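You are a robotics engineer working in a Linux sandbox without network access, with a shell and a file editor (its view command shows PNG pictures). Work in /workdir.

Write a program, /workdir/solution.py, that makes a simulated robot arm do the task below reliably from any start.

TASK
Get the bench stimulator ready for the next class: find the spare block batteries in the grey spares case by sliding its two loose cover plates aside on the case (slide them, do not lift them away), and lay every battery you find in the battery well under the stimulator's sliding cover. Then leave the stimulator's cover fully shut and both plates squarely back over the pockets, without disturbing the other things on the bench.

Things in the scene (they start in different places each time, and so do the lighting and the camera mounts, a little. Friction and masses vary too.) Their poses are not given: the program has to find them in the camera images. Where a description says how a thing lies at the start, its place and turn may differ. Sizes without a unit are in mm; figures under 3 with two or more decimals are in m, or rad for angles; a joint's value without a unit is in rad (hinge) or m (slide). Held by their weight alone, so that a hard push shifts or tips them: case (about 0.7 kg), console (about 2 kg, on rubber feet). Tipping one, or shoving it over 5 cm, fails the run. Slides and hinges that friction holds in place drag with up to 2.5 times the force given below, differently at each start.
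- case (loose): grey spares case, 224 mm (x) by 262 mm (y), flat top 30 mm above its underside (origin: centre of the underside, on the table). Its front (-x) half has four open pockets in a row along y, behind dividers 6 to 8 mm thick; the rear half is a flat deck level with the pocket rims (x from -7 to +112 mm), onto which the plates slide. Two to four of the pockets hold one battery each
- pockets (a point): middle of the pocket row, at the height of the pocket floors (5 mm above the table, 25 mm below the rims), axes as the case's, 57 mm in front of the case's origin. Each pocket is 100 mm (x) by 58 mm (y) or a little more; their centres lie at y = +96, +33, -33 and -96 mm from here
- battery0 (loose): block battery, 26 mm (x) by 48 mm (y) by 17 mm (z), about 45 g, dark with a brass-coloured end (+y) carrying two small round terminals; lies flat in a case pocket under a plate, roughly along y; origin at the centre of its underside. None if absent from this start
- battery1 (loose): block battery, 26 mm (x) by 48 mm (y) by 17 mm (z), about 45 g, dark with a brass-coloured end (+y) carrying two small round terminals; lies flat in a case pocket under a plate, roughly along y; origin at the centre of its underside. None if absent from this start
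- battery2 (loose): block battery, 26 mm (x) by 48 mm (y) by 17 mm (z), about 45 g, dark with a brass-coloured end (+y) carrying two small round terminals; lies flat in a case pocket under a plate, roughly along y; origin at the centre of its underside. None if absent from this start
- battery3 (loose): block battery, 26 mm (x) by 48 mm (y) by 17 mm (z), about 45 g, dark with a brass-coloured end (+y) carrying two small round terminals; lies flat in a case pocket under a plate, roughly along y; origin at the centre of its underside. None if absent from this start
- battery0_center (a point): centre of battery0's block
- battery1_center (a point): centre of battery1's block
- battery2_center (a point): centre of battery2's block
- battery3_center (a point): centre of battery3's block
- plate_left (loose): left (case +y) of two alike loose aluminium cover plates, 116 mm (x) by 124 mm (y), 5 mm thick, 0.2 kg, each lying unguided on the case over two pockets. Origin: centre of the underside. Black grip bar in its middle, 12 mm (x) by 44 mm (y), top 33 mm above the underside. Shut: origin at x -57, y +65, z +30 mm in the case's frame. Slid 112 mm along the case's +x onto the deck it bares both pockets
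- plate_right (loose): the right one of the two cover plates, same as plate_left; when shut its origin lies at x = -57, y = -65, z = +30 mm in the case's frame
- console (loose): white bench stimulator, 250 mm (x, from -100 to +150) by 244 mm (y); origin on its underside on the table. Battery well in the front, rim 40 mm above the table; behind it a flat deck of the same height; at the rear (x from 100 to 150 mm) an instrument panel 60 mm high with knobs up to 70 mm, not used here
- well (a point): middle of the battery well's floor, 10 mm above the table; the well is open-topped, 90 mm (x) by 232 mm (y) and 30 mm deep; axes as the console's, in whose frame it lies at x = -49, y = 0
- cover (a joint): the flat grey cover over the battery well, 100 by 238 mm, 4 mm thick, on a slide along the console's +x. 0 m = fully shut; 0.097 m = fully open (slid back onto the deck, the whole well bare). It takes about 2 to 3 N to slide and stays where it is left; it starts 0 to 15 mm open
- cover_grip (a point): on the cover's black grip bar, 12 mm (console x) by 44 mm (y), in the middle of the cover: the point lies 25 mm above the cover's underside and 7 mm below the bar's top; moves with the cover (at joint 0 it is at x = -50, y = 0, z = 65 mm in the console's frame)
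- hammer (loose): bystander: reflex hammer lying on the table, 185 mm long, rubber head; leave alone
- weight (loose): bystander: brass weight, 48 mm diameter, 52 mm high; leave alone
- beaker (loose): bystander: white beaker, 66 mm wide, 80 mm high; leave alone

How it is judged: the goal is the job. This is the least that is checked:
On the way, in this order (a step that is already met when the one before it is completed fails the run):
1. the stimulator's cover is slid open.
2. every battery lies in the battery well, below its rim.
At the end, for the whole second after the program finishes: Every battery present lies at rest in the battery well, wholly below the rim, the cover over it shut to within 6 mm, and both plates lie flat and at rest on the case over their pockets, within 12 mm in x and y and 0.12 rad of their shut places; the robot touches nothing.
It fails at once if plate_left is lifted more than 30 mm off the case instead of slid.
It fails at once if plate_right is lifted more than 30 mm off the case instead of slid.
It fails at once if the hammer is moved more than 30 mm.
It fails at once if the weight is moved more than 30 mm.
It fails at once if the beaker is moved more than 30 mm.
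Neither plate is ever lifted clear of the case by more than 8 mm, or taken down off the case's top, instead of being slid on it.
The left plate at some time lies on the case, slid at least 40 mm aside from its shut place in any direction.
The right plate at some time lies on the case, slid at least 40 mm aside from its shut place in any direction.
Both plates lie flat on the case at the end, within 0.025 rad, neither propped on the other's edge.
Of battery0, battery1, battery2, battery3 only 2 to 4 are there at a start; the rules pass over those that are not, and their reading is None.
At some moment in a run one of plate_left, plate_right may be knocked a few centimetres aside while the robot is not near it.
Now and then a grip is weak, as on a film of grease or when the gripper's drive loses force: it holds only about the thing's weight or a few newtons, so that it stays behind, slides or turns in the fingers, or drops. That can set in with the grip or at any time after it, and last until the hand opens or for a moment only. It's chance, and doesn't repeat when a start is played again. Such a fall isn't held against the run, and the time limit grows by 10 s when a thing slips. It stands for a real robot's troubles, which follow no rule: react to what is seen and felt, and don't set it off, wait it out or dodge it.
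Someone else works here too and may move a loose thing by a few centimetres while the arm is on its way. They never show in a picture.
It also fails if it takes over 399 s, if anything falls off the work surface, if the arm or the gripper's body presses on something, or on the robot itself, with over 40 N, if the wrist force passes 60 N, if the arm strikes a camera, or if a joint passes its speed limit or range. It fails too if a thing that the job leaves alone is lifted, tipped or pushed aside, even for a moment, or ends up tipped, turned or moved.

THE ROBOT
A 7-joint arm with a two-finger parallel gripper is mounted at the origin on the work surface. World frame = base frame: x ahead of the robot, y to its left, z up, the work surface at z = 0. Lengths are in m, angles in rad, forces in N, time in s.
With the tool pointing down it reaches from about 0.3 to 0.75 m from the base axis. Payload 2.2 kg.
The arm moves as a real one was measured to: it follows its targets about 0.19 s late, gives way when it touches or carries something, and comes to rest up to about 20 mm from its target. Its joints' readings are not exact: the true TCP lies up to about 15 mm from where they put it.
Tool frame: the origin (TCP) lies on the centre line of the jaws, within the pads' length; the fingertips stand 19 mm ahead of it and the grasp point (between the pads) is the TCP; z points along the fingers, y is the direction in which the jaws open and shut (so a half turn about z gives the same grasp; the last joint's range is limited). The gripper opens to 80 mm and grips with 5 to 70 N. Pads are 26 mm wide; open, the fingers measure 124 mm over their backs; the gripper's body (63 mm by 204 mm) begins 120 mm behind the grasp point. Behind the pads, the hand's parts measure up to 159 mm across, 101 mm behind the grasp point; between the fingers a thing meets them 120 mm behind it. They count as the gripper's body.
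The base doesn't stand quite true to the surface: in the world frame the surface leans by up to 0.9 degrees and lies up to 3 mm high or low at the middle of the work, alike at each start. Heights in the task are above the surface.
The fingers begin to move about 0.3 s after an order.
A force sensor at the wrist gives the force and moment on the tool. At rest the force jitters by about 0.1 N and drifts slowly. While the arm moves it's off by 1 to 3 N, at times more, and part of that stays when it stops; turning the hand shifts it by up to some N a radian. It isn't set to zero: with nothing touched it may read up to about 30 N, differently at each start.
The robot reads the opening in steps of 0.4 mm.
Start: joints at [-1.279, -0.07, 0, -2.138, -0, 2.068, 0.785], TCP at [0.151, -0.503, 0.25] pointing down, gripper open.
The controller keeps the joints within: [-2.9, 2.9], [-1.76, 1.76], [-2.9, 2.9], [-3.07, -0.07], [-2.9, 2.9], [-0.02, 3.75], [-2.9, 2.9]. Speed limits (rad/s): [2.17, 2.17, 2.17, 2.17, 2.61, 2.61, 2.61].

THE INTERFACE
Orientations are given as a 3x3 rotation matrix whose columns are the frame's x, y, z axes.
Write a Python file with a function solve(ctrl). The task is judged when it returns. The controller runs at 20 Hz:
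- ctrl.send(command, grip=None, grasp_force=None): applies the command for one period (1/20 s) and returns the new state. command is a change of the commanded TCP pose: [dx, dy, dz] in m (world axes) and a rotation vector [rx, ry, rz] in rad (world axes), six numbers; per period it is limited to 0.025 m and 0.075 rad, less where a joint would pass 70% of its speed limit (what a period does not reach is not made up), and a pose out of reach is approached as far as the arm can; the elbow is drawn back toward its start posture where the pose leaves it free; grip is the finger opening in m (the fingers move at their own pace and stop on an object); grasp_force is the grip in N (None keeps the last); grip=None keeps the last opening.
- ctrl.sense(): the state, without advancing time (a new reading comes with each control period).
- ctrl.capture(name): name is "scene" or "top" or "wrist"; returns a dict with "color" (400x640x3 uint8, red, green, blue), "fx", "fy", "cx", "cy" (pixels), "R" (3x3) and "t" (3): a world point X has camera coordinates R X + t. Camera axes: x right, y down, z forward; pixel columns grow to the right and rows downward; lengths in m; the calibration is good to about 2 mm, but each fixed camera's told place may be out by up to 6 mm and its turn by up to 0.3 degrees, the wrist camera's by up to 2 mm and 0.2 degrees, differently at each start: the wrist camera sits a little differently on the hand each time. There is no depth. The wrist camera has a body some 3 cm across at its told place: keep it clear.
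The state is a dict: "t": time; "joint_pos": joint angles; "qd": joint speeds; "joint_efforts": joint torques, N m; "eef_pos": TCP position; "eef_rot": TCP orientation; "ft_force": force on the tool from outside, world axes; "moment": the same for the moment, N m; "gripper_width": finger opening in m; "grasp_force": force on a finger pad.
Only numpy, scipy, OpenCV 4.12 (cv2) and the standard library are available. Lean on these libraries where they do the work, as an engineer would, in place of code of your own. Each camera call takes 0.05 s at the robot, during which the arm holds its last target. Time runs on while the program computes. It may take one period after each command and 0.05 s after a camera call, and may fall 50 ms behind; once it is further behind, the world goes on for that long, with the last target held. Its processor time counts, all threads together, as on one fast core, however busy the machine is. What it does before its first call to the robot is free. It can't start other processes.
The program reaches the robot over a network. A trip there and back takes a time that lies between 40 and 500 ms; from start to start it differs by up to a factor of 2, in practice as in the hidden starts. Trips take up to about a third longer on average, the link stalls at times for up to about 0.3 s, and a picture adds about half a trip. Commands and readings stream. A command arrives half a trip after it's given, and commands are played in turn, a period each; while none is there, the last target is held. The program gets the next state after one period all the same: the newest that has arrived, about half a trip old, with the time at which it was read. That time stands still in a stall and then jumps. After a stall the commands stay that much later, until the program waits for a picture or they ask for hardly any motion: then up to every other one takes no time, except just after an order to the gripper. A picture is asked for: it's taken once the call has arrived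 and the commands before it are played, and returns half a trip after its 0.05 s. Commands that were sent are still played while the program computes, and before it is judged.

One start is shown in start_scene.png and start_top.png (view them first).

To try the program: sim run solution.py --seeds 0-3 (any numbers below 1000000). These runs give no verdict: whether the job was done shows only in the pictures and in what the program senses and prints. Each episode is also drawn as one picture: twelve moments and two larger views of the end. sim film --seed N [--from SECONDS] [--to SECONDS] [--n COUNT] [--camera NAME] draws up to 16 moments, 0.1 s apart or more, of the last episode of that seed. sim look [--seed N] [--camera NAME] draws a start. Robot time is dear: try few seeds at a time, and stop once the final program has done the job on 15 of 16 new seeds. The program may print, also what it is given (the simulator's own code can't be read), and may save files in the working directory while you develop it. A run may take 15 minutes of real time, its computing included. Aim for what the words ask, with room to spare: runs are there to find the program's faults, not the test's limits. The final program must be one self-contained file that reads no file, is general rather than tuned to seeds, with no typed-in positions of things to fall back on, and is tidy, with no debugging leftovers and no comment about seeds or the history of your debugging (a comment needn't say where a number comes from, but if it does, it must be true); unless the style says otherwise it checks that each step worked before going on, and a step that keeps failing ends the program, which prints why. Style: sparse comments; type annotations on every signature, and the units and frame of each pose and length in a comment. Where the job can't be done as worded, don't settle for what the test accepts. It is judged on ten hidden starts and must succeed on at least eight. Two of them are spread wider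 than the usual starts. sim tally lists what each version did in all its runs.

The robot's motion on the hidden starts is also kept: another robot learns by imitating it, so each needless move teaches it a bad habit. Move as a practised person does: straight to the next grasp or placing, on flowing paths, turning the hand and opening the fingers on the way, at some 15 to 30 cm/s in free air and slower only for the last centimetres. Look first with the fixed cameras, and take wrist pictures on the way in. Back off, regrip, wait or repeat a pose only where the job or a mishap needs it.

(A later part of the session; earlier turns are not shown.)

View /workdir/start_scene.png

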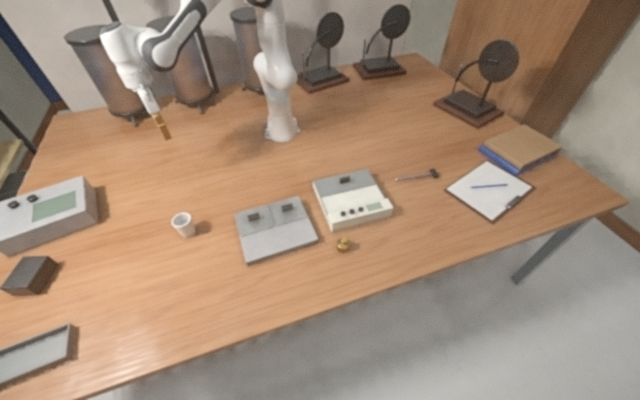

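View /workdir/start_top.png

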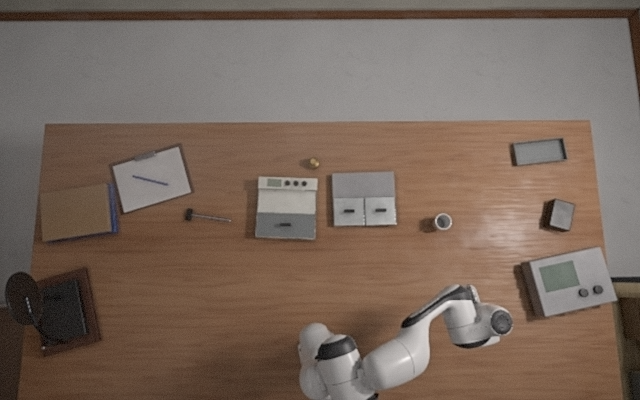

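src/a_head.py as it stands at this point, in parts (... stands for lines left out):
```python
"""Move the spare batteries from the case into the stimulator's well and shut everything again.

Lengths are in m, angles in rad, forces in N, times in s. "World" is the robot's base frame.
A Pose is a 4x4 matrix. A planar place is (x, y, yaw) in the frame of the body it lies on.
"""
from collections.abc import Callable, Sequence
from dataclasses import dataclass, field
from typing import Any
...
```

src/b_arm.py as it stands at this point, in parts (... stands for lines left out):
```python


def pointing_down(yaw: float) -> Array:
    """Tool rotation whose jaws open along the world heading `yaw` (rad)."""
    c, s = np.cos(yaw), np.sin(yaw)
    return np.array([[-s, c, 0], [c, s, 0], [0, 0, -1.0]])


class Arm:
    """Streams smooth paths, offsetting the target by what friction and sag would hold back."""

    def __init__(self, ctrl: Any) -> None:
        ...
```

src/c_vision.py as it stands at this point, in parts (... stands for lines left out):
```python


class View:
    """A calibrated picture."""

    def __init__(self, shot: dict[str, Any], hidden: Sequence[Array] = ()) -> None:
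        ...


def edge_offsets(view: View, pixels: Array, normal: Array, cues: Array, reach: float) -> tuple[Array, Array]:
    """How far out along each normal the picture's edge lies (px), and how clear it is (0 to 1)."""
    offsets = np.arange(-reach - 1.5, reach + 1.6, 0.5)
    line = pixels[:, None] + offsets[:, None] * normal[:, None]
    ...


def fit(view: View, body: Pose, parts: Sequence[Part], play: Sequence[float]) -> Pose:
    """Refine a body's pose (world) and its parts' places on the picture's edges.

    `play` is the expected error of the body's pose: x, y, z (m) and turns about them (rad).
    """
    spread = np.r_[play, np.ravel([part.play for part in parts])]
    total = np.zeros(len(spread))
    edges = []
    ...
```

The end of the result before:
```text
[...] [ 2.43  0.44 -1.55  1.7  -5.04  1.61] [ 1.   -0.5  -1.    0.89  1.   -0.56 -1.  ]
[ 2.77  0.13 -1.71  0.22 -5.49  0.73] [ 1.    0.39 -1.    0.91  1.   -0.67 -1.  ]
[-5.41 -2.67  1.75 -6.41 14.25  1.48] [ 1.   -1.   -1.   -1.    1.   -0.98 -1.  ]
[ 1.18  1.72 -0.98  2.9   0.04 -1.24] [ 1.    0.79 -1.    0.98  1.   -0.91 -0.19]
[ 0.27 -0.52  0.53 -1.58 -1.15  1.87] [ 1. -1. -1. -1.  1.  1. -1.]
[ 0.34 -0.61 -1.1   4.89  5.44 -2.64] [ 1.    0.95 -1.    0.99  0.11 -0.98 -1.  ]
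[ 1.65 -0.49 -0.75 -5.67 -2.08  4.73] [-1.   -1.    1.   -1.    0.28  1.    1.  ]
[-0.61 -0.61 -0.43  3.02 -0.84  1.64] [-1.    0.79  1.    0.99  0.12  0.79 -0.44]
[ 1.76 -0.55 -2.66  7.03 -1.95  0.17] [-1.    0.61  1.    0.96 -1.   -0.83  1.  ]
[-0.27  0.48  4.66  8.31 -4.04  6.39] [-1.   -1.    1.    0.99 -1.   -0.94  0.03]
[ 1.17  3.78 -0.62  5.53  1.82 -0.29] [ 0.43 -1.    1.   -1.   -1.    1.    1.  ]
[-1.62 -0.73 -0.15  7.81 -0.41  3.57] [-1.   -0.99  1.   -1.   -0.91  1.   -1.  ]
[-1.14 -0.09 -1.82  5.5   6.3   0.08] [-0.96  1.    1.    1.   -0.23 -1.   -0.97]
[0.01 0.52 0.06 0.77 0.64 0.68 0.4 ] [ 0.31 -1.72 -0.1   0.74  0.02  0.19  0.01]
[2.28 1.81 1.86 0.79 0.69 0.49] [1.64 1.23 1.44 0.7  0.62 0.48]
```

```bash
cd /workdir; mkdir -p old; cp src/* old/; sed -i "s#src/{n}#old/{n}#" dev/t1.py
cat > src/a_head.py <<'E'
"""Move the spare batteries from the case into the stimulator's well and shut everything again.

Lengths are in m, angles in rad, forces in N, times in s. "World" is the robot's base frame.
A Pose is a 4x4 matrix. A place is (x, y, yaw) in the frame of the body (case or console)
that a part lies on; heights in those frames are above the table.
"""
from collections import Counter
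from collections.abc import Callable, Iterator, Sequence
from dataclasses import dataclass, field
from functools import partial
from itertools import product
from typing import Any

import cv2
import numpy as np

Array = np.ndarray
Vector = Sequence[float] | np.ndarray
Pose = np.ndarray


class Failure(Exception):
    """The job cannot be completed."""


def rot(rotvec: Vector) -> Array:
    return cv2.Rodrigues(np.asarray(rotvec, float))[0]


def rotvec(rotation: Array) -> Array:
    return cv2.Rodrigues(np.ascontiguousarray(rotation))[0].ravel()


def planar(x: float, y: float, yaw: float, z: float = 0.0) -> Pose:
    c, s = np.cos(yaw), np.sin(yaw)
    return np.array([[c, -s, 0, x], [s, c, 0, y], [0, 0, 1, z], [0, 0, 0, 1.0]])


def apply(pose: Pose, points: Any) -> Array:
    return np.asarray(points) @ pose[:3, :3].T + pose[:3, 3]


def heading(pose: Pose) -> float:
    return float(np.arctan2(pose[1, 0], pose[0, 0]))


def grid(xs: Vector, ys: Vector, zs: Vector = (0.0,)) -> Array:
    return np.stack(np.meshgrid(xs, ys, zs, indexing="ij"), -1).reshape(-1, 3)

E
cat > src/b_arm.py <<'E'

# ---------------------------------------------------------------- arm

PERIOD = 0.05
START_JOINTS = np.array([-1.279, -0.07, 0.0, -2.138, 0.0, 2.068, 0.785])
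JOINT_ZERO = np.array([0.0, 7.1, -2.2, -4.4, 7.8, -2.8, 28.0]) / 1000  # true minus read, calibrated
JOINT_SPEED = 0.58 * np.array([2.17, 2.17, 2.17, 2.17, 2.61, 2.61, 2.61])  # rad/s, as planned
LINKS = ((0, 0.333, 0), (0, 0, -1), (0, 0.316, 1), (0.0825, 0, 1), (-0.0825, 0.384, -1),
         (0, 0, 1), (0.088, 0, 1))  # modified DH: a (m), d (m), alpha (quarter turns)
FLANGE, TOOL = 0.107, 0.2933  # m along the last axis to the flange and to the TCP
TIP = 0.019  # m from the TCP to the fingertips
# The arm behaves as joint springs plus a Cartesian spring at the flange, with dry friction.
JOINT_STIFFNESS = np.diag([40.0, 30, 50, 25, 35, 25, 10])  # N m/rad
FLANGE_STIFFNESS = np.diag([400.0, 400, 400, 15, 15, 15])  # N/m, N m/rad
FRICTION = np.array([0.55, 0.75, 0.55, 0.85, 0.58, 0.78, 0.42])  # N m
STANDING_TORQUE = np.array([-0.2, -1.6, 0.05, 0.8, 0.05, 0.12, 0.0])  # N m
ELBOW_RETURN = 0.037  # share per period
TURN_SPEED = 1.3  # rad/s
FAST, BRISK, SLIDING, SLOW = 0.28, 0.2, 0.14, 0.07  # m/s
INNER_RADIUS = 0.38  # m from the base axis that free moves keep


def kinematics(joints: Array) -> tuple[Pose, Array, Array]:
    """The tool's pose (world) and the Jacobians at the TCP and at the flange."""
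    frame = np.eye(4)
    axes, origins = np.empty((7, 3)), np.empty((7, 3))
    for i, ((a, d, twist), angle) in enumerate(zip(LINKS, joints)):
        ca, sa, c, s = 1 - abs(twist), twist, np.cos(angle), np.sin(angle)
        frame = frame @ np.array([[c, -s, 0, a], [s * ca, c * ca, -sa, -d * sa],
                                  [s * sa, c * sa, ca, d * ca], [0, 0, 0, 1]])
        axes[i], origins[i] = frame[:3, 2], frame[:3, 3]
    at_tcp, at_flange = (np.vstack([np.cross(axes, point - origins).T, axes.T])
                         for point in apply(frame, [[0, 0, TOOL], [0, 0, FLANGE]]))
    return frame @ planar(0, 0, -np.pi / 4, TOOL), at_tcp, at_flange


def pointing_down(yaw: float) -> Array:
    """Tool rotation whose jaws open along the world heading `yaw` (rad)."""
    c, s = np.cos(yaw), np.sin(yaw)
    return np.array([[-s, c, 0], [c, s, 0], [0, 0, -1.0]])


def within_reach(position: Array) -> Array:
    """The TCP position (m, world), drawn toward the base if the elbow would stretch out."""
    limit = 0.088 + np.sqrt(0.699 ** 2 - (position[2] - 0.04) ** 2)
    share = min(1.0, limit / np.hypot(*position[:2]))
    return position * [share, share, 1]


@dataclass
class Waypoint:
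    position: Array  # TCP, m, world
    yaw: float  # heading of the jaws' axis, rad, world
    speed: float  # m/s on the way there
    opening: float | None = None  # m, ordered on setting out for it


class Arm:
    """Streams smooth paths, offsetting the target by what friction and sag would hold back."""

    def __init__(self, ctrl: Any) -> None:
        self.ctrl = ctrl
        self.state: dict[str, Any] = ctrl.sense()
        self.sent = kinematics(START_JOINTS)[0]  # the controller's target, world
        self.joints = START_JOINTS + JOINT_ZERO  # rad, as planned
        tool = kinematics(self.joints)[0]
        self.position = tool[:3, 3]  # planned TCP, m, world
        self.yaw = float(np.arctan2(tool[1, 1], tool[0, 1]))  # planned, rad, world
        self.drag = np.zeros(7)  # friction's direction at each joint, -1 to 1

    @property
    def width(self) -> float:
        return float(self.state["gripper_width"])

    @property
    def correction(self) -> Pose:
        """Takes a pose on the hand from where the joints' readings put it to where it is."""
        read = np.asarray(self.state["joint_pos"])
        return kinematics(read + JOINT_ZERO)[0] @ np.linalg.inv(kinematics(read)[0])

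    @property
    def tcp(self) -> Array:
        """Measured TCP position (m, world)."""
        return kinematics(np.asarray(self.state["joint_pos"]) + JOINT_ZERO)[0][:3, 3]

    def step(self, position: Array, yaw: float, opening: float | None = None,
             force: float | None = None) -> None:
        rotation = pointing_down(yaw)
        tool, jacobian, at_flange = kinematics(self.joints)
        inverse = np.linalg.pinv(jacobian)
        change = inverse @ np.r_[position - tool[:3, 3], rotvec(rotation @ tool[:3, :3].T)]
        change -= (np.eye(7) - inverse @ jacobian)[:, 2] * ELBOW_RETURN * self.joints[2]
        self.joints = self.joints + change
        self.drag = np.clip(self.drag + change / 0.004, -1, 1)
        stiffness = JOINT_STIFFNESS + at_flange.T @ FLANGE_STIFFNESS @ at_flange
        held_back = np.linalg.solve(stiffness, FRICTION * self.drag + STANDING_TORQUE)
        offset = jacobian @ (held_back - JOINT_ZERO)
        shift = position + offset[:3] - self.sent[:3, 3]
        turn = rotvec(rot(offset[3:]) @ rotation @ self.sent[:3, :3].T)
        # A command over a limit would be cut short unnoticed, so the rest waits for the next one.
        share = 1 / max(1.0, np.linalg.norm(shift) / 0.024, np.linalg.norm(turn) / 0.072,
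                        *abs(inverse @ np.r_[shift, turn]) / (1.1 * JOINT_SPEED * PERIOD))
        self.sent[:3, 3] += share * shift
        self.sent[:3, :3] = rot(share * turn) @ self.sent[:3, :3]
        self.position, self.yaw = position, yaw
        self.state = self.ctrl.send(share * np.r_[shift, turn], grip=opening, grasp_force=force)

    def order(self, opening: float, force: float | None = None) -> None:
        self.step(self.position, self.yaw, opening, force)

    def wait(self, seconds: float, until: Callable[[], bool] | None = None) -> bool:
        """Hold the pose; True if `until` came true in time."""
        for _ in range(round(seconds / PERIOD)):
            if until and until():
                return True
            self.step(self.position, self.yaw)
        return False

    def follow(self, path: Sequence[Waypoint], abort: Callable[[], bool] | None = None,
               blend: float = 0.35) -> bool:
        """Pass through the waypoints, rounding corners over `blend` s; False if aborted."""
        knots, times, orders = [np.r_[self.position, self.yaw]], [0.0], {}
        joints = self.joints
        for point in path:
            if point.opening is not None:
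                orders[int(times[-1] / PERIOD)] = point.opening
            leg = np.r_[within_reach(point.position), point.yaw] - knots[-1]
            pieces = 1 + int(max(np.linalg.norm(leg[:3]) / 0.03, abs(leg[3]) / 0.3))
            piece = leg / pieces
            for _ in range(pieces):
                change = np.linalg.pinv(kinematics(joints)[1]) @ np.r_[piece[:3], 0, 0, piece[3]]
                joints = joints + change
                knots.append(knots[-1] + piece)
                times.append(times[-1] + max(np.linalg.norm(piece[:3]) / point.speed, 1e-3,
                                             abs(piece[3]) / TURN_SPEED, *abs(change) / JOINT_SPEED))
        window = np.hanning(round(blend / PERIOD) + 2)[1:-1]
        clock = PERIOD * np.arange(2 - len(window), np.ceil(times[-1] / PERIOD) + len(window))
        samples = [np.convolve(np.interp(clock, times, column), window / window.sum(), "valid")
                   for column in np.transpose(knots)]
        for i, sample in enumerate(np.transpose(samples)):
            if abort and abort():
                return False
            self.step(sample[:3], sample[3], orders.get(i))
        return True

    def close(self, force: float) -> float:
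        """Shut the fingers and return the opening (m) at which they stop."""
        before, readings = self.width, {}

        def stopped() -> bool:
            now = self.state["t"]
            readings[now] = self.width
            earlier = [width for t, width in readings.items() if t < now - 0.04]
            return bool(earlier) and self.width < before - 0.002 and abs(earlier[-1] - self.width) < 0.0009

        self.order(0.0, force)
        self.wait(2.5, stopped)
        return self.width

E
cat > src/c_vision.py <<'E'

# ---------------------------------------------------------------- model-based vision

GREY, BRASS, DARK, ANY = range(4)  # an edge's cue: what lies inside it, or just any contrast
FULL_CONTRAST = np.array([0.10, 0.05, 0.30, 0.15])  # step across an edge that is clear, by cue
SIDES = ((0, -1), (0, 1), (1, -1), (1, 1))  # axis and sign of a box's upright faces
FRONT, BACK, RIGHT, LEFT = SIDES


@dataclass(frozen=True)
class Box:
    """An upright box, by its extents (m) in its part's frame."""
    x: tuple[float, float]
    y: tuple[float, float]
    z: tuple[float, float]
    cue: int = ANY
    sides: tuple[tuple[int, int], ...] = SIDES  # those whose edge is looked for
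    solid: bool = True

    @property
    def bounds(self) -> Array:
        return np.array([self.x, self.y, self.z]).T


@dataclass(eq=False)
class Part:
    """Boxes that move together."""
    boxes: Sequence[Box]
    place: Array = field(default_factory=partial(np.zeros, 3))  # m, m, rad in its body's frame
    play: Vector = (0.0, 0.0, 0.0)  # how far a fit may move the place (m, m, rad)
    match: float = 0.0  # share of its visible edges that the last fit found
    sighted: int = -1  # number of the last picture that showed it

    @property
    def pose(self) -> Pose:
        return planar(*self.place)


@dataclass
class Edges:
    """Points (m) on edges, with their outward directions and cues."""
    points: Array
    outward: Array
    cues: Array

    def __getitem__(self, keep: Array) -> "Edges":
        return Edges(self.points[keep], self.outward[keep], self.cues[keep])

    def moved(self, pose: Pose) -> "Edges":
        return Edges(apply(pose, self.points), self.outward @ pose[:3, :3].T, self.cues)


def joined(edges: Sequence[Edges]) -> Edges:
    return Edges(*(np.concatenate(arrays) for arrays in zip(*((e.points, e.outward, e.cues) for e in edges))))


class View:
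    """A calibrated picture."""

    def __init__(self, shot: dict[str, Any], correction: Pose | None = None) -> None:
        self.camera = np.linalg.inv(np.vstack([np.c_[shot["R"], shot["t"]], [0, 0, 0, 1]]))  # world
        if correction is not None:
            self.camera = correction @ self.camera
        self.eye = self.camera[:3, 3]  # m, world
        lens = np.array([[shot["fx"], 0, shot["cx"]], [0, shot["fy"], shot["cy"]], [0, 0, 1]])
        self.matrix = lens @ np.linalg.inv(self.camera)[:3]
        red, green, blue = cv2.split(cv2.GaussianBlur(shot["color"].astype(np.float32), (0, 0), 0.8))
        total = red + green + blue + 15
        self.warmth, self.light = (red - blue) / total, cv2.log(total)
        self.gold = (1.9 * green - 0.65 * red - 1.25 * blue) / total  # near 0 for wood and for grey
        self.channels = [self.warmth, -self.gold, self.light, self.light]  # by cue; higher outside
        self.clear = np.zeros(total.shape, np.uint8)
        self.clear[4:-4, 4:-4] = 1

    def mask(self, corners: Array) -> None:
        """Ignore what the convex hull of `corners` (m, world) covers."""
        cv2.fillConvexPoly(self.clear, cv2.convexHull(self.project(corners).astype(np.int32)), 0)

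    def project(self, points: Array) -> Array:
        image = points @ self.matrix[:, :3].T + self.matrix[:, 3]
        return image[..., :2] / image[..., 2:]

    def unproject(self, pixels: Array, body: Pose, height: float) -> Array:
        """Where the pixels' rays meet a height (m) in the frame `body`, as x, y (m) in it."""
        plane = (self.matrix @ body @ planar(0, 0, 0, height))[:, [0, 1, 3]]
        return cv2.perspectiveTransform(np.asarray(pixels, float)[None], np.linalg.inv(plane))[0]

    def read(self, image: Array, pixels: Array) -> Array:
        return cv2.remap(image, np.ascontiguousarray(pixels, np.float32), None, cv2.INTER_LINEAR)

    def shows(self, points: Array) -> Array:
        return self.read(self.clear, self.project(points)[None])[0] > 0

    def edges(self, pose: Pose, boxes: Sequence[Box], spacing: float) -> Edges:
        """The edges of `boxes` at `pose` (world), in that frame, a point about every `spacing` m."""
        eye = apply(np.linalg.inv(pose), self.eye)
        found = []
        for box in boxes:
            low, high = box.bounds
            for axis, sign in box.sides:
                length = high[1 - axis] - low[1 - axis]
                count = max(int(length / spacing), 4 if length > 0.02 else 2)
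                side = np.empty((count, 3))
                side[:, axis] = high[axis] if sign > 0 else low[axis]
                side[:, 1 - axis] = low[1 - axis] + length * (np.arange(count) + 1) / (count + 1)
                facing = sign * (eye[axis] - side[0, axis]) > 0
                side[:, 2] = low[2] if facing and box.cue != ANY else high[2]
                found.append(Edges(side, np.tile(sign * np.eye(3)[axis], (count, 1)), np.full(count, box.cue)))
        return joined(found)

    def exposed(self, body: Pose, parts: Sequence[Part], points: Array) -> Array:
        """Which of `points` (m, world) lie behind none of the parts on `body` (world)."""
        free = np.ones(len(points), bool)
        for part in parts:
            inverse = np.linalg.inv(body @ part.pose)
            eye = apply(inverse, self.eye)
            rays = apply(inverse, points) - eye + 1e-12
            cores = np.array([box.bounds for box in part.boxes if box.solid]) + [[0.0004], [-0.0004]]
            hits = (cores[:, :, None] - eye) / rays
            free &= (hits.min(1).max(2) >= np.minimum(hits.max(1).min(2), 1.0)).all(0)
        return free

    def normals(self, edges: Edges) -> tuple[Array, Array]:
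        """Pixels of world edges, and their outward normals in the picture."""
        pixels = self.project(edges.points)
        along = self.project(edges.points + edges.outward[:, [1, 0, 2]] * [1e-3, -1e-3, 0]) - pixels
        return pixels, along[:, ::-1] * [1, -1] / np.linalg.norm(along, axis=1, keepdims=True)

    def search(self, pose: Pose, edges: Edges, reach: Vector, cell: float) -> tuple[Array, float]:
        """The planar move (m, m, rad in the frame `pose`) within `reach` that lays `edges` best
        on the picture's, tried every `cell` m, and its score (up to 1)."""
        radius = np.linalg.norm(edges.points[:, :2], axis=1).max()
        xs, ys, yaws = (step * np.arange(-round(far / step), round(far / step) + 1)
                        for far, step in zip(reach, (cell, cell, 1.5 * cell / radius)))
        moves = grid(xs, ys)
        matrix = self.matrix @ pose
        moved = (moves @ matrix[:, :3].T).astype(np.float32)
        half = max(1.5, 0.7 * np.linalg.norm(np.subtract(*self.project(apply(pose, [[0, 0, 0], [cell, 0, 0]])))))
        gaps = np.where(self.clear > 0, np.float32(0), np.float32(np.nan))
        sums, counts = np.zeros((2, len(yaws), len(moves)))
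        for cue in np.unique(edges.cues):
            image, chosen = self.channels[cue] + gaps, edges[edges.cues == cue]
            turned = joined([chosen.moved(pose @ planar(0, 0, yaw)) for yaw in yaws])
            du, dv = (half * self.normals(turned)[1]).astype(np.float32).T[..., None]
            base = (turned.points @ self.matrix[:, :3].T + self.matrix[:, 3]).astype(np.float32)
            depth = base[:, 2:] + moved[:, 2]
            u, v = ((base[:, k, None] + moved[:, k]) / depth for k in (0, 1))
            outer, inner = (cv2.remap(image, u + s * du, v + s * dv, cv2.INTER_NEAREST, borderValue=np.nan)
                            for s in (1, -1))
            step = ((outer - inner) / np.float32(FULL_CONTRAST[cue])).reshape(len(yaws), -1, len(moves))
            known = step == step
            sums += np.sum(np.clip(abs(step) if cue == ANY else step, -0.3, 1), 1, where=known)
            counts += known.sum(1)
        scores = sums / (0.8 * counts + 0.2 * len(edges.cues))
        i, j = np.unravel_index(scores.argmax(), scores.shape)
        return np.r_[moves[j, :2], yaws[i]], float(scores[i, j])

    def offsets(self, pixels: Array, normal: Array, cues: Array, reach: float) -> tuple[Array, Array]:
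        """How far out along each normal the picture's edge lies (px), and how clear it is (0 to 1)."""
        offsets = np.arange(-reach - 1.5, reach + 1.6, 0.5)
        line = pixels[:, None] + offsets[:, None] * normal[:, None]
        along = 1.5 * normal[:, None, ::-1] * [1, -1]
        profile = np.zeros(line.shape[:2])
        for cue, k in product(np.unique(cues), (-1, 0, 1)):
            profile[cues == cue] += self.read(self.channels[cue], (line + k * along)[cues == cue]) / 3
        step = (profile[:, 4:] - profile[:, :-4]) / (0.6 * FULL_CONTRAST[cues, None])
        step = np.where(cues[:, None] == ANY, abs(step), step)
        left, middle, right = step[:, :-2], step[:, 1:-1], step[:, 2:]
        offsets = offsets[3:-3]
        peaks = np.where((middle >= left) & (middle > right), np.clip(middle, 0, None), 0)
        pick = np.arange(len(step)), (np.sqrt(peaks) * np.exp(-0.8 * (offsets / reach) ** 2)).argmax(1)
        bend = np.maximum(2 * middle[pick] - left[pick] - right[pick], 1e-6)
        fine = np.clip(0.25 * (right[pick] - left[pick]) / bend, -0.25, 0.25)
        return offsets[pick[1]] + fine, np.clip(peaks[pick], 0, 1)

    def fit(self, body: Pose, parts: Sequence[Part], play: Vector, others: Sequence[Part] = ()) -> Pose:
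        """Refine a body's pose (world) and its parts' places on the picture's edges.

        `play` is the expected error of the pose: along x, y, z (m) and about them (rad).
        `others` only hide things.
        """
        spread = np.r_[play, np.ravel([part.play for part in parts])]
        total = np.zeros(len(spread))
        visible = []
        for i, part in enumerate(parts):
            part.match = 0.0
            edges = self.edges(body @ part.pose, part.boxes, 0.007)
            points = apply(body @ part.pose, edges.points)
            keep = self.shows(points) & self.exposed(body, [*parts, *others], points)
            if keep.any():
                visible.append((i, part, edges[keep]))
        for reach in (5, 3.5, 2.5, 2.5) if visible else ():
            rows, misses, weights = [], [], []
            for i, part, local in visible:
                pose = body @ part.pose
                edges = local.moved(pose)
                pixels, normal = self.normals(edges)
                miss, clarity = self.offsets(pixels, normal, edges.cues, reach)
                part.match = float(np.mean((clarity > 0.4) & (abs(miss) < 1.6)))
                depth = edges.points @ self.matrix[2, :3] + self.matrix[2, 3]
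                slope = (normal @ self.matrix[:2, :3]
                         - (normal * pixels).sum(1)[:, None] * self.matrix[2, :3]) / depth[:, None]
                row = np.zeros((len(miss), len(spread)))
                row[:, :3], row[:, 3:6] = slope, np.cross(edges.points - body[:3, 3], slope)
                row[:, 6 + 3 * i:8 + 3 * i] = slope @ body[:3, :2]
                row[:, 8 + 3 * i] = np.cross(edges.points - pose[:3, 3], slope) @ body[:3, 2]
                rows.append(row * spread)
                misses.append(miss)
                weights.append(clarity ** 2 / 8)
            rows, misses, weights = np.vstack(rows), np.concatenate(misses), np.concatenate(weights)
            change = np.zeros(len(spread))
            for tolerance in reach * np.array([1.5, 0.8, 0.5]):
                weighted = rows.T * (weights / (1 + ((misses - rows @ change) / tolerance) ** 2) ** 2)
                change = np.linalg.solve(weighted @ rows + np.eye(len(spread)), weighted @ misses - total)
            total += change
            change *= spread
            body = body.copy()
            body[:3, 3] += change[:3]
            body[:3, :3] = rot(change[3:6]) @ body[:3, :3]
            for part, move in zip(parts, change[6:].reshape(-1, 3)):
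                part.place = part.place + move
        return body

E
cat > src/d_bench.py <<'E'

# ---------------------------------------------------------------- the bench (m, body frames)

POCKET_X, POCKET_YS, POCKET_FLOOR = -0.057, (0.096, 0.033, -0.033, -0.096), 0.005
CASE = [Box((-0.112, 0.112), (-0.131, 0.131), (0, 0.03), GREY, solid=False),
        Box((-0.112, 0.112), (-0.131, 0.131), (0, POCKET_FLOOR), sides=()),
        Box((-0.112, -0.107), (-0.131, 0.131), (0, 0.03), sides=()),
        Box((-0.007, 0.112), (-0.131, 0.131), (0, 0.03), sides=(FRONT,)),
        Box((-0.107, -0.007), (-0.131, -0.125), (0, 0.03), sides=(LEFT,)),
        Box((-0.107, -0.007), (0.125, 0.131), (0, 0.03), sides=(RIGHT,)),
        *(Box((-0.107, -0.007), y, (0, 0.03), sides=(LEFT, RIGHT))
          for y in ((-0.0672, -0.0618), (-0.004, 0.004), (0.0618, 0.0672)))]
PLATE = [Box((-0.058, 0.058), (-0.062, 0.062), (0.03, 0.035)),
         Box((-0.006, 0.006), (-0.022, 0.022), (0.035, 0.063), DARK)]
PLATE_SHUT_X, PLATE_OPEN_X, PLATE_YS = -0.057, 0.053, (0.065, -0.065)

WELL = Box((-0.094, -0.004), (-0.116, 0.116), (0.01, 0.04))
SLOTS = tuple((-0.049, y) for y in (0.084, 0.028, -0.028, -0.084))
CONSOLE = [Box((-0.1, 0.1), (-0.122, 0.122), (0, 0.04), GREY, (FRONT,), solid=False),
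           Box((-0.1, 0.1), (-0.1228, 0.1228), (0, 0.045), GREY, (LEFT, RIGHT), solid=False),
           Box((0.1, 0.15), (-0.122, 0.122), (0, 0.06), GREY, (BACK, LEFT, RIGHT)),
           *(Box(x, y, (0, top), sides=()) for x, y, top in (
               ((-0.1, 0.1), (-0.122, 0.122), 0.01), ((-0.1, -0.094), (-0.122, 0.122), 0.04),
               ((-0.004, 0.1), (-0.122, 0.122), 0.04), ((-0.1, 0.1), (-0.122, -0.116), 0.04),
               ((-0.1, 0.1), (0.116, 0.122), 0.04)))]
COVER = [Box((-0.05, 0.05), (-0.119, 0.119), (0.04, 0.044), sides=(FRONT, BACK)),
         Box((-0.006, 0.006), (-0.022, 0.022), (0.044, 0.072), DARK)]
COVER_SHUT_X, COVER_OPEN_X = -0.05, 0.047

FLAT, ON_SIDE, ON_END = (0.026, 0.048, 0.017), (0.017, 0.048, 0.026), (0.026, 0.017, 0.048)
BAND = 0.0085  # length of a battery's brass end


def battery_part(size: Vector, level: float, place: Vector) -> Part:
    """A battery of `size` (m) resting at height `level` (m), at `place` in its body's frame."""
    x, y, top = size[0] / 2, size[1] / 2, level + size[2]
    band = (-y, y) if size == ON_END else (y - BAND, y)
    return Part([Box((-x, x), (-y, y), (level, top)), Box((-x, x), band, (top, top), BRASS, solid=False)],
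                np.array(place, float), (0.004, 0.004, 0.1))


def footprint(box: Box, margin: float) -> Array:
    """Points (m, the box's frame) over the box's base, widened by `margin` (m)."""
    return grid(*(np.linspace(low - margin, high + margin, 2 + int((high - low + 2 * margin) / 0.004))
                  for low, high in (box.x, box.y)))


def covers(box: Box, points: Array) -> Array:
    return ((points[:, 0] > box.x[0]) & (points[:, 0] < box.x[1])
            & (points[:, 1] > box.y[0]) & (points[:, 1] < box.y[1]))


@dataclass(eq=False)
class Body:
    """The case or the console, with what lies on it or beside it."""
    name: str
    shell: Part
    lids: list[Part]
    pose: Pose = field(default_factory=partial(np.eye, 4))  # world
    batteries: list[Part] = field(default_factory=list)

    @property
    def fixtures(self) -> list[Part]:
        return [self.shell, *self.lids]

    def edges(self, view: View, parts: Sequence[Part], spacing: float) -> Edges:
        """The parts' edges that nothing on the body hides (m, body frame)."""
        edges = joined([view.edges(self.pose @ part.pose, part.boxes, spacing).moved(part.pose)
                        for part in parts])
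        return edges[view.exposed(self.pose, self.fixtures, apply(self.pose, edges.points))]

    def shown(self, view: View, points: Array) -> float:
        """The share of `points` (m, body frame) that can be seen."""
        points = apply(self.pose, points)
        return float(np.mean(view.shows(points) & view.exposed(self.pose, self.fixtures, points)))


class Bench:
    """What is known of the things on the bench."""

    def __init__(self) -> None:
        self.plates = [Part(PLATE, np.array([PLATE_SHUT_X, y, 0]), (0.005, 0.005, 0.08)) for y in PLATE_YS]
        self.cover = Part(COVER, np.array([COVER_SHUT_X + 0.007, 0, 0]), (0.005, 0, 0))
        self.case = Body("case", Part(CASE), self.plates)
        self.console = Body("console", Part(CONSOLE), [self.cover])
        self.bodies = (self.case, self.console)
        self.pictures = 0
        self.unseen_pockets = set(POCKET_YS)
        self.count = 0  # batteries found in the pockets

    def survey(self, view: View) -> bool:
        """Find the case and the console anywhere in front of the robot, in a fixed camera's view."""
        for body in self.bodies:
            body.pose = planar(0.58, 0, 0)
            for reach, cell in (((0.27, 0.55, 0.6), 0.012), ((0.016, 0.016, 0.12), 0.004)):
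                edges = body.edges(view, body.fixtures, 5 * cell)
                move, score = view.search(body.pose, edges[edges.cues != ANY], reach, cell)
                body.pose = body.pose @ planar(*move)
            if score < 0.55:
                return False
            body.pose = view.fit(body.pose, [body.shell], (0.01, 0.01, 0, 0, 0, 0.05), body.lids)
        return bool(np.linalg.norm(self.case.pose[:2, 3] - self.console.pose[:2, 3]) > 0.2)

    def update(self, view: View, body: Body) -> None:
        """Take in a wrist picture of `body` and its surroundings."""
        self.pictures += 1
        if self.track(view, body):
            self.find_batteries(view)
        if body is self.case and body.shell.sighted == self.pictures and self.unseen_pockets:
            for y in list(self.unseen_pockets):
                if body.shown(view, grid(POCKET_X + np.linspace(-0.02, 0.02, 5), y + np.array([0, 0.018]), [0.022])) > 0.85:
                    self.unseen_pockets.remove(y)
            self.count = len(body.batteries)

    def track(self, view: View, body: Body) -> bool:
        for reach, cell in (((0.052, 0.052, 0.25), 0.004), ((0.004, 0.004, 0.03), 0.0013)):
            edges = body.edges(view, body.fixtures, 0.02)
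            move, score = view.search(body.pose, edges, reach, cell)
            if cell > 0.002 and score < 0.4:
                return False
            body.pose = body.pose @ planar(*move)
        found = [lid for lid in body.lids if self.find_lid(view, body, lid)]
        height, lean = (0.008, 0.012) if body.shell.sighted < 0 else (0.0012, 0.003)
        body.pose = view.fit(body.pose, [body.shell, *found], (0.005, 0.005, height, lean, lean, 0.03),
                             [lid for lid in body.lids if lid not in found])
        if body.shell.match < 0.55:
            return False
        for part in (body.shell, *found):
            if part.match >= 0.55:
                part.sighted = self.pictures
        return True

    def find_lid(self, view: View, body: Body, lid: Part) -> bool:
        """Look for a lid near its known place, then along its whole travel."""
        edges = view.edges(body.pose @ lid.pose, lid.boxes, 0.02)
        if np.mean(view.shows(apply(body.pose @ lid.pose, edges.points))) < 0.4:
            return False
        if lid is self.cover:
            tries = [(np.zeros(3), (0.052, 0, 0), 0.002)]
        else:
            lane = np.array([0, PLATE_YS[self.plates.index(lid)], 0])
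            tries = [(lid.place, (0.048, 0.048, 0.5), 0.004), (lane, (0.11, 0.05, 0.5), 0.004)]
        for start, reach, cell in tries:
            move, score = view.search(body.pose @ planar(*start), edges, reach, cell)
            if score > 0.55:
                lid.place = np.r_[apply(planar(*start), [*move[:2], 0])[:2], start[2] + move[2]]
                return True
        return False

    def heights(self, body: Body, points: Array, without: Sequence[Part] = ()) -> Array:
        """Height (m) of whatever stands at each point (m, frame of `body`)."""
        world, heights = apply(body.pose, points), np.zeros(len(points))
        for other in self.bodies:
            for part in (*other.fixtures, *other.batteries):
                if part not in without:
                    local = apply(np.linalg.inv(other.pose @ part.pose), world)
                    for box in part.boxes:
                        if box.solid:
                            heights = np.maximum(heights, box.z[1] * covers(box, local))
        return heights

    def find_batteries(self, view: View) -> None:
        """Recognise batteries by their brass ends, and forget those that are not where they were."""
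        brass = (view.gold > np.median(view.gold[::4, ::4]) + 0.04) & (view.warmth > 0.08) & (view.clear > 0)
        count, labels, stats, _ = cv2.connectedComponentsWithStats(brass.astype(np.uint8))
        found = []
        for label in range(1, count):
            if 40 <= stats[label, cv2.CC_STAT_AREA] <= 1500:
                pixels = np.argwhere(labels == label)[:, ::-1]
                body = min(self.bodies, key=lambda b: np.abs(view.unproject(pixels[:1], b.pose, 0.03)).max())
                battery = self.recognise(view, body, pixels)
                if battery:
                    found.append((body, battery))
        for body in self.bodies:
            fresh = np.array([apply(b.pose @ part.pose, [0, 0, 0]) for b, part in found]).reshape(-1, 3)
            body.batteries = [
                part for part in body.batteries
                if not (np.linalg.norm(fresh - apply(body.pose @ part.pose, [0, 0, 0]), axis=1) < 0.016).any()
                and body.shown(view, apply(part.pose, footprint(part.boxes[1], 0.002) + [0, 0, part.boxes[1].z[1]])) < 0.9]
        for body, battery in found:
            battery.sighted = self.pictures
            body.batteries.append(battery)

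    def recognise(self, view: View, body: Body, pixels: Array) -> Part | None:
        """The battery, if any, whose brass end these pixels show."""
        known = [part for b in self.bodies for part in b.batteries]
        _, axes = np.linalg.eigh(np.cov(view.unproject(pixels, body.pose, 0.03).T))
        across = float(np.arctan2(axes[1, 1], axes[0, 1]))
        best, best_score = None, 0.55
        for size, spread in ((FLAT, 0.25), (ON_SIDE, 0.5), (ON_END, 0.25)):
            for yaw in (across, across + np.pi):
                for level in (0, POCKET_FLOOR, WELL.z[0], 0.03, 0.035, 0.04, 0.044, 0.06):
                    battery = battery_part(size, level, (0, 0, yaw))
                    band = battery.boxes[1].bounds.mean(0)
                    middle = view.unproject(pixels, body.pose, band[2]).mean(0)
                    battery.place[:2] = middle - apply(battery.pose, band)[:2]
                    under = self.heights(body, apply(battery.pose, footprint(battery.boxes[0], -0.006)), known)
                    if abs(under.max() - level) < 0.002:
                        break
                else:
                    continue
                pose = body.pose @ battery.pose
                move, score = view.search(pose, view.edges(pose, battery.boxes, 0.005), (0.0045, 0.0045, spread), 0.0015)
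                if score > best_score:
                    battery.place = np.r_[apply(battery.pose, [*move[:2], 0])[:2], yaw + move[2]]
                    best, best_score = battery, score
            if best_score > 0.72:
                break
        if best:
            view.fit(body.pose, [best], np.zeros(6))
        return best

    def in_well(self, battery: Part) -> bool:
        box = battery.boxes[0]
        return (battery in self.console.batteries and box.z[1] < WELL.z[1]
                and bool(covers(WELL, apply(battery.pose, footprint(box, -0.004))).all()))

    def lowest_tips(self, body: Body, hand: Pose, opening: float, without: Sequence[Part] = ()) -> float:
        """How low (m) the tapered fingers can go at `hand` (body frame; the jaws open along its x)."""
        depth = np.arange(0, 0.03, 0.002)
        points = grid(np.r_[opening / 2 + depth, -opening / 2 - depth], np.linspace(-0.016, 0.016, 9))
        rise = np.clip(abs(points[:, 0]) - opening / 2 - 0.005, 0, None) / 0.45
        return float(np.max(self.heights(body, apply(hand, points), without) - rise))

    def plan_grasp(self, body: Body, battery: Part) -> tuple[Pose, float, float] | None:
        """Hand pose at the fingertips (body frame), opening (m) and the span gripped (m)."""
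        box = battery.boxes[0]
        low, high = box.bounds
        if self.heights(body, apply(battery.pose, footprint(box, -0.003)), [battery]).max() > high[2]:
            return None
        for axis, gap, along, side in product((0, 1), (0.0095, 0.006, 0.004), (0, 0.007, -0.007), (0, 1, -1)):
            span = high[axis] - low[axis]
            hand = battery.pose @ planar(0, 0, axis * np.pi / 2) @ planar(side * (gap - 0.004), along, 0)
            tips = max(self.lowest_tips(body, hand, span + 2 * gap, [battery]), low[2]) + 0.003
            if tips < high[2] - 0.009:
                return hand @ planar(0, 0, 0, tips), span + 2 * gap, span
        return None

    def free_slot(self, size: Vector, opening: float) -> Array | None:
        """A free spot (x, y in m, console frame) in the well for a thing of `size` (m) in the hand."""
        box = Box((-size[0] / 2, size[0] / 2), (-size[1] / 2, size[1] / 2), (0, 0))
        spare = product(SLOTS[0][0] + np.array([0, 0.012, -0.012]), np.arange(0.088, -0.089, -0.008))
        for x, y in (*SLOTS, *spare):
            hand = planar(x, y, 0)
            if (self.heights(self.console, apply(hand, footprint(box, 0.003))).max() <= WELL.z[0]
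                    and self.lowest_tips(self.console, hand, opening) <= WELL.z[0] + 0.003):
                return np.array([x, y])
        return None

    def route(self, plate: Part, goal: Array) -> list[Array] | None:
        """Places (case frame) by which the plate gets to `goal` without pushing the other one."""
        other = self.plates[1 - self.plates.index(plate)]
        obstacle = apply(other.pose, footprint(PLATE[0], -0.002))
        for corner in ([], [np.r_[plate.place[0], goal[1:]]], [np.r_[goal[0], plate.place[1:]]]):
            stops = [plate.place, *corner, goal]
            places = np.vstack([np.linspace(a, b, 7)[1:] for a, b in zip(stops, stops[1:])])
            if not any(covers(PLATE[0], apply(np.linalg.inv(planar(*p)), obstacle)).any() for p in places):
                return stops[1:]
        return None

E
cat > src/e_job.py <<'E'

# ---------------------------------------------------------------- the job

# The wrist camera's nominal pose in the tool frame (m).
WRIST_CAMERA = np.array([[0, -0.9751, -0.2219, 0.0654], [1, 0, 0, -0.0113],
                         [0, -0.2219, 0.9751, -0.1653], [0, 0, 0, 1]])
# Hull of a finger with a margin: tool x, distance out from the pad, tool z (m).
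FINGER = np.array([[0.016, -0.002, 0.021], [-0.015, -0.002, 0.021], [0.016, 0.004, 0.021],
                   [-0.015, -0.002, -0.1], [0.019, 0.034, -0.055], [0.018, 0.04, -0.1]])
HELD = grid((-0.032, 0.032), (-0.026, 0.026), (-0.005, 0.026))  # room for a held battery (m, tool)
CLEAR, LOOK, OVERVIEW, SEARCH = 0.115, 0.165, 0.19, 0.25  # TCP heights, m above the table
OPENING, WIDE = 0.045, 0.07  # m
GRIP_FORCE = 20.0
BAR_WIDTH, BAR_GRIP = 0.012, 0.02  # m: a grip bar's thickness, and how far the tips reach down it
MAX_TRIES, TIME_LIMIT = 7, 380.0


@dataclass
class Step:
    """Something to do, and where to look from first."""
    name: str
    body: Body
    viewpoint: Vector  # TCP, m, body frame
    needs: Sequence[Part] = ()  # must be in the latest picture
    action: Callable[[], None] | None = None
    opening: float = OPENING  # m, on the way to the viewpoint


class Job:
    def __init__(self, ctrl: Any) -> None:
        self.ctrl, self.arm, self.bench = ctrl, Arm(ctrl), Bench()
        self.fresh = False  # nothing was moved since the latest picture
        self.last_held = np.zeros(3)  # where a battery was last had (m, world)
        self.sweep: Iterator[Array] | None = None

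    def run(self) -> None:
        self.survey()
        tries: Counter[str] = Counter()
        blind_looks = 0
        while step := self.next_step():
            if self.arm.state["t"] > TIME_LIMIT:
                raise Failure(f"out of time before: {step.name}")
            if step.action and self.ready_for(step):
                tries[step.name] += 1
                if tries[step.name] > MAX_TRIES:
                    raise Failure(f"this keeps failing: {step.name}")
                blind_looks, self.fresh = 0, False
                step.action()
            elif blind_looks < 14:
                self.visit(step, blind_looks)
                blind_looks += 1
            else:
                raise Failure(f"cannot see well enough to {step.name}")

    def survey(self) -> None:
        if not any(self.bench.survey(View(self.ctrl.capture(name))) for name in ("top", "scene", "top")):
            raise Failure("the fixed cameras do not show both the case and the console")

    def ready_for(self, step: Step) -> bool:
        away = np.linalg.norm((apply(step.body.pose, step.viewpoint) - self.arm.position)[:2])
        return self.fresh and away < 0.085 and all(part.sighted == self.bench.pictures for part in step.needs)

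    # ------------------------------------------------------------ deciding

    def next_step(self) -> Step | None:
        bench = self.bench
        loose = [(body, part) for body in bench.bodies for part in body.batteries if not bench.in_well(part)]
        stowed = [part for part in bench.console.batteries if bench.in_well(part)]
        cover_x = bench.cover.place[0]
        if bench.unseen_pockets or loose or len(stowed) < bench.count:
            if cover_x < COVER_OPEN_X - 0.012:
                return self.cover_step("open", COVER_OPEN_X, (cover_x, 0, OVERVIEW), [])
            if bench.unseen_pockets:
                return self.plate_step("open") or self.pocket_step()
            return self.battery_step(loose) if loose else self.search_step()
        if cover_x > COVER_SHUT_X + 0.003:
            unchecked = [part for part in stowed if part.sighted < 0]
            viewpoint = (cover_x, 0, LOOK)
            if unchecked:
                viewpoint = (SLOTS[0][0] + 0.015, min(0, *(p.place[1] for p in unchecked)) - 0.01, LOOK)
            return self.cover_step("shut", COVER_SHUT_X, viewpoint, unchecked)
        if step := self.plate_step("shut"):
            return step
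        step = Step("check the plates", bench.case, (PLATE_SHUT_X, -0.02, OVERVIEW), bench.plates, opening=WIDE)
        return None if self.ready_for(step) else step

    def cover_step(self, verb: str, x: float, viewpoint: Vector, also: Sequence[Part]) -> Step:
        bench = self.bench
        return Step(f"{verb} the cover", bench.console, viewpoint, [bench.cover, *also], partial(self.slide_cover, x))

    def plate_step(self, verb: str) -> Step | None:
        """Slide the nearest plate that is out of place and has a free way."""
        bench, case = self.bench, self.bench.case
        tolerance = (0.012, 0.012, 0.12) if verb == "open" else (0.005, 0.005, 0.045)
        options = []
        for plate, y, side in zip(bench.plates, PLATE_YS, ("left", "right")):
            goal = np.array([PLATE_OPEN_X if verb == "open" else PLATE_SHUT_X, y, 0])
            while not np.allclose(within_reach(at := apply(case.pose, [*goal[:2], 0.063])), at) and goal[0] > 0.03:
                goal[0] -= 0.002
            if (abs(plate.place - goal) > tolerance).any():
                route = bench.route(plate, goal)
                away = np.linalg.norm(apply(case.pose @ plate.pose, [0, 0, 0]) - self.arm.position)
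                height = LOOK if case.shell.sighted >= 0 else OVERVIEW
                options.append((route is None, away, Step(
                    f"{verb} the {side} plate", case, (*plate.place[:2], height), [plate],
                    partial(self.slide_plate, plate, route or [goal]))))
        return min(options, key=lambda option: option[:2])[2] if options else None

    def pocket_step(self) -> Step:
        case, unseen = self.bench.case, self.bench.unseen_pockets
        y = np.clip(apply(np.linalg.inv(case.pose), self.arm.position)[1], max(unseen) - 0.11, min(unseen) + 0.125)
        return Step("look into the pockets", case, (POCKET_X, y, OVERVIEW), opening=WIDE)

    def battery_step(self, loose: Sequence[tuple[Body, Part]]) -> Step:
        bench = self.bench
        loose = sorted(loose, key=lambda it: np.linalg.norm(apply(it[0].pose @ it[1].pose, [0, 0, 0]) - self.arm.position))
        for body, battery in loose:
            if grasp := bench.plan_grasp(body, battery):
                return Step(f"stow battery {bench.count - len(loose) + 1}", body, (*battery.place[:2], LOOK),
                            [battery], partial(self.stow, body, battery, *grasp))
        if step := self.plate_step("open"):
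            return step
        body, battery = loose[0]
        return Step("find a grasp on a battery", body, (*battery.place[:2], LOOK))

    def search_step(self) -> Step:
        raise Failure("lost a battery")

    # ------------------------------------------------------------ moving and looking

    def flight(self, body: Body, viewpoint: Vector, opening: float | None) -> list[Waypoint]:
        """Up out of the way and over to `viewpoint` (m, body frame)."""
        arm = self.arm
        start, goal, yaw = arm.position, apply(body.pose, viewpoint), heading(body.pose)
        path = []
        if start[2] < CLEAR:
            start = np.r_[start[:2], CLEAR]
            path.append(Waypoint(start, arm.yaw, BRISK))
        line = np.linspace(start, goal, 11)
        radii = np.hypot(line[:, 0], line[:, 1])
        if 0 < (i := radii.argmin()) < 10 and radii[i] < INNER_RADIUS - 0.02:
            share = INNER_RADIUS / radii[i]
            path.append(Waypoint(line[i] * [share, share, 1], arm.yaw + (yaw - arm.yaw) * i / 10, FAST, opening))
        return [*path, Waypoint(goal, yaw, FAST, opening)]

    def look(self, body: Body, holding: bool = False) -> None:
        shot = self.ctrl.capture("wrist")
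        self.arm.state = self.ctrl.sense()
        view = View(shot, self.arm.correction)
        tool = view.camera @ np.linalg.inv(WRIST_CAMERA)
        for side in (1, -1):
            view.mask(apply(tool, (FINGER + [0, self.arm.width / 2, 0]) * [1, side, 1]))
        if holding:
            view.mask(apply(tool, HELD))
        self.bench.update(view, body)
        self.fresh = True

    def visit(self, step: Step, earlier_looks: int) -> None:
        """Fly to the step's viewpoint and look; from further back if looks keep not sufficing."""
        viewpoint, opening = np.array(step.viewpoint, float), step.opening
        if earlier_looks >= 2:
            viewpoint += (0, -0.03 * (earlier_looks % 3), 0.02 * (earlier_looks % 4))
            opening = 0.08
        self.arm.follow(self.flight(step.body, viewpoint, opening))
        self.look(step.body)

    def descend(self, target: Array, yaw: float, opening: float | None = None, slack: float = 0.009) -> bool:
        """Come down on `target` (TCP, m, world); False if something is in the way."""
        arm = self.arm
        above = np.r_[target[:2], min(arm.position[2], max(target[2] + 0.06, 0.11))]
        arm.follow([Waypoint(above, yaw, FAST, opening), Waypoint(target + [0, 0, 0.018], yaw, BRISK),
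                    Waypoint(target, yaw, SLOW)])
        return arm.wait(1.5, lambda: arm.tcp[2] < target[2] + slack)

    def grasp(self, hand: Pose, opening: float, span: float) -> bool:
        """Grip a thing `span` m wide, with the fingertips at `hand` (world; jaws along its x)."""
        target = apply(hand, [0, 0, TIP])
        easiest = np.arctan2(target[1], target[0]) - 0.3  # keeps the last joint off its limits
        yaw = easiest + (heading(hand) - easiest + np.pi / 2) % np.pi - np.pi / 2
        if not self.descend(target, yaw, opening):
            return False
        if abs(self.arm.close(GRIP_FORCE) - span) < max(0.004, span - 0.015):
            return True
        self.release(opening)
        return False

    def release(self, opening: float, back: Vector = (0, 0, 0)) -> None:
        """Open the fingers, easing off by `back` (m, world) until they have let go."""
        arm = self.arm
        arm.follow([Waypoint(arm.position + back, arm.yaw, SLOW, opening)], blend=0.1)
        arm.wait(0.35 - np.linalg.norm(back) / SLOW)

    # ------------------------------------------------------------ actions

    def grasp_bar(self, body: Body, lid: Part) -> Array | None:
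        """Grip a lid's bar; returns the TCP (m) in the lid's frame."""
        pose = body.pose @ lid.pose
        if not self.grasp(pose @ planar(0, 0, 0, lid.boxes[1].z[1] - BAR_GRIP), OPENING, BAR_WIDTH):
            return None
        return apply(np.linalg.inv(pose), self.arm.tcp) * [0, 1, 1]

    def slide_cover(self, x: float) -> None:
        """Slide the cover against its stop at `x` (m, console frame)."""
        arm, console, cover = self.arm, self.bench.console, self.bench.cover
        hold = self.grasp_bar(console, cover)
        if hold is None:
            return
        direction = np.sign(x - cover.place[0])

        def short() -> float:
            """How far (m) the cover still is from the stop, counting fingers that gave way."""
            ahead = apply(np.linalg.inv(console.pose), arm.tcp)[0]
            return direction * (x - ahead) + max(0.0, arm.width - BAR_WIDTH) / 2

        # The arm gives way to the slide's drag, so it aims beyond the stop.
        for beyond in (0.016, 0.023):
            arm.follow([Waypoint(apply(console.pose, hold + [x + direction * beyond, 0, 0]), arm.yaw, SLIDING)])
            if arm.wait(1.0, lambda: short() < (0.008 if direction > 0 else 0.002)):
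                break
        cover.place[0] = x - direction * max(0.0, short())
        self.release(OPENING, console.pose[:3, 0] * direction * (0.006 - beyond))

    def slide_plate(self, plate: Part, route: Sequence[Array]) -> None:
        """Slide a plate through the places of `route` (case frame), bearing lightly down on it."""
        arm, case = self.arm, self.bench.case
        hold = self.grasp_bar(case, plate)
        if hold is None:
            return
        hold[2] -= 0.0015
        arm.follow([Waypoint(apply(case.pose @ planar(*place), hold), heading(case.pose) + place[2], SLIDING)
                    for place in route])
        arm.wait(1.0, lambda: np.linalg.norm((arm.tcp - arm.position)[:2]) < 0.015)
        plate.place = route[-1].copy()
        self.release(OPENING)

    def stow(self, body: Body, battery: Part, hand: Pose, opening: float, span: float) -> None:
        """Pick up a battery with the fingertips at `hand` (body frame) and lay it in the well."""
        arm, bench, console = self.arm, self.bench, self.bench.console
        if not self.grasp(body.pose @ hand, opening, span):
            return
        body.batteries.remove(battery)
        box, gripped = battery.boxes[0], arm.width
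        upright = planar(*arm.tcp[:2], arm.yaw, arm.tcp[2])
        in_hand = np.linalg.inv(upright) @ body.pose @ battery.pose
        hold = -apply(in_hand, [0, 0, box.z[0]]) * [0, 1, 1]  # TCP from the battery's base
        size = box.bounds[1] - box.bounds[0]
        extent = abs(in_hand[:2, :2]).round() @ size[:2]
        letting_go = gripped + 0.016

        def dropped() -> bool:
            if arm.width > gripped - 0.003:
                self.last_held = arm.tcp
            return arm.width < 0.012

        for _ in range(3):
            slot = bench.free_slot(extent, letting_go)
            if slot is None:
                raise Failure("no room left in the well")
            if not arm.follow(self.flight(console, (*slot, LOOK), None), dropped):
                return
            self.look(console, holding=True)
            self.fresh = False
            slot = bench.free_slot(extent, letting_go)
            if dropped():
                return
            if slot is None or console.shell.sighted != bench.pictures:
                continue
            if self.descend(apply(console.pose, np.r_[slot, WELL.z[0]] + hold), heading(console.pose), slack=0.012):
                if not dropped():
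                    self.release(letting_go)
                    console.batteries.append(battery_part(tuple(size), WELL.z[0], (*slot, heading(in_hand))))
                return
        raise Failure("cannot get a battery down into the well")


def solve(ctrl: Any) -> None:
    try:
        Job(ctrl).run()
    except Failure as failure:
        print(f"Stopped: {failure}")
    else:
        print("Done: the batteries are in the well, the cover and both plates are shut.")
E
cat > dev/build.sh <<'E'
cd /workdir; cat src/a_head.py src/b_arm.py src/c_vision.py src/d_bench.py src/e_job.py > solution.py; cat solution.py dev/hooks.py > dev/logged.py; python3 -c "exec(open('dev/logged.py').read())"
E
cat > dev/hooks.py <<'E'

# ======== development logging
import pickle, os, copy, time
np.set_printoptions(precision=1,suppress=True,linewidth=220)
LOG={'steps':[],'looks':[],'marks':[]}; J=[None]
def snap(b): return dict(poses=[x.pose.copy() for x in b.bodies],lids=[(l.place.copy(),l.sighted) for x in b.bodies for l in x.lids],shell=[x.shell.sighted for x in b.bodies],
    bats=[[(p.boxes[0].bounds,p.place.copy(),p.sighted) for p in x.batteries] for x in b.bodies],pictures=b.pictures,unseen=set(b.unseen_pockets),count=b.count)
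def _wrap(cls,name):
    def deco(f):
        o=getattr(cls,name); setattr(cls,name,lambda self,*a,**k:f(o,self,*a,**k))
    return deco
@_wrap(Arm,'step')
def _(o,s,*a,**k):
    o(s,*a,**k); LOG['steps'].append((s.position,s.yaw,s.state,s.joints,s.drag))
class Spy:
    def __init__(s,c): s.c=c; s.send=c.send; s.sense=c.sense
    def capture(s,n): s.last=s.c.capture(n); LOG.setdefault(n,[]).append(s.last) if n!='wrist' else 0; return s.last
def mm(a): return np.round(np.asarray(a)*1e3,1)
@_wrap(Job,'look')
def _(o,s,body,holding=False):
    pre=snap(s.bench); o(s,body,holding); b=s.bench
    LOG['looks'].append(dict(shot=s.ctrl.last,state=s.arm.state,body=body.name,holding=holding,pre=pre,post=snap(b),i=len(LOG['steps'])))
    f=lambda p:f"{mm(p.place)}{p.match:.2f}"+('' if p.sighted==b.pictures else '?')
    print(f"  {s.arm.state['t']:.1f} look{len(LOG['looks'])-1} {body.name} {mm(body.pose[:3,3])}{mm(rotvec(body.pose[:3,:3]))}{body.shell.match:.2f}{'' if body.shell.sighted==b.pictures else '?'}",*map(f,body.lids),'|',*[f(p)+'@%d-%d'%tuple(mm(p.boxes[0].z)) for p in body.batteries])
def _mark(n):
    def g(o,s,*a,**k):
        r=o(s,*a,**k); A=J[0].arm; LOG['marks'].append((n,len(LOG['steps'])))
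        print(f"{A.state['t']:.1f} {n} err{mm(A.tcp-A.position)} w{A.width*1e3:.1f} F{A.state['ft_force']}",r if isinstance(r,bool) else ''); return r
    return g
_wrap(Job,'grasp')(_mark('grasp')); _wrap(Job,'release')(_mark('release'))
_solve=solve
@_wrap(Job,'run')
def _(o,s): J[0]=s; o(s)
def solve(ctrl):
    try: _solve(Spy(ctrl))
    finally:
        n=f'/workdir/data/run_{os.getpid()}_{int(time.time())}.pkl'; pickle.dump(LOG,open(n,'wb')); print('LOG',n)
E
cat > dev/go.sh <<'E'
cd /workdir; bash dev/build.sh || exit 1
P=dev/logged.py; if [ -n "$2" ]; then cat dev/logged.py $2 > dev/injected.py; P=dev/injected.py; fi
sim run $P --seeds $1 > /tmp/o.txt; python3 - "$3" <<'F'
import re,os,sys
t=open('/tmp/o.txt').read()
for blk in re.split(r'(?=^seed \d+: )',t,flags=re.M):
    m=re.match(r'seed (\d+):.*?LOG (\S+)',blk,re.S)
    if m: os.rename(m[2],f'/workdir/data/r{m[1]}{sys.argv[1]}.pkl')
F
cat /tmp/o.txt >> /workdir/dev/history.txt; cat /tmp/o.txt
E
bash dev/go.sh 2-3
```

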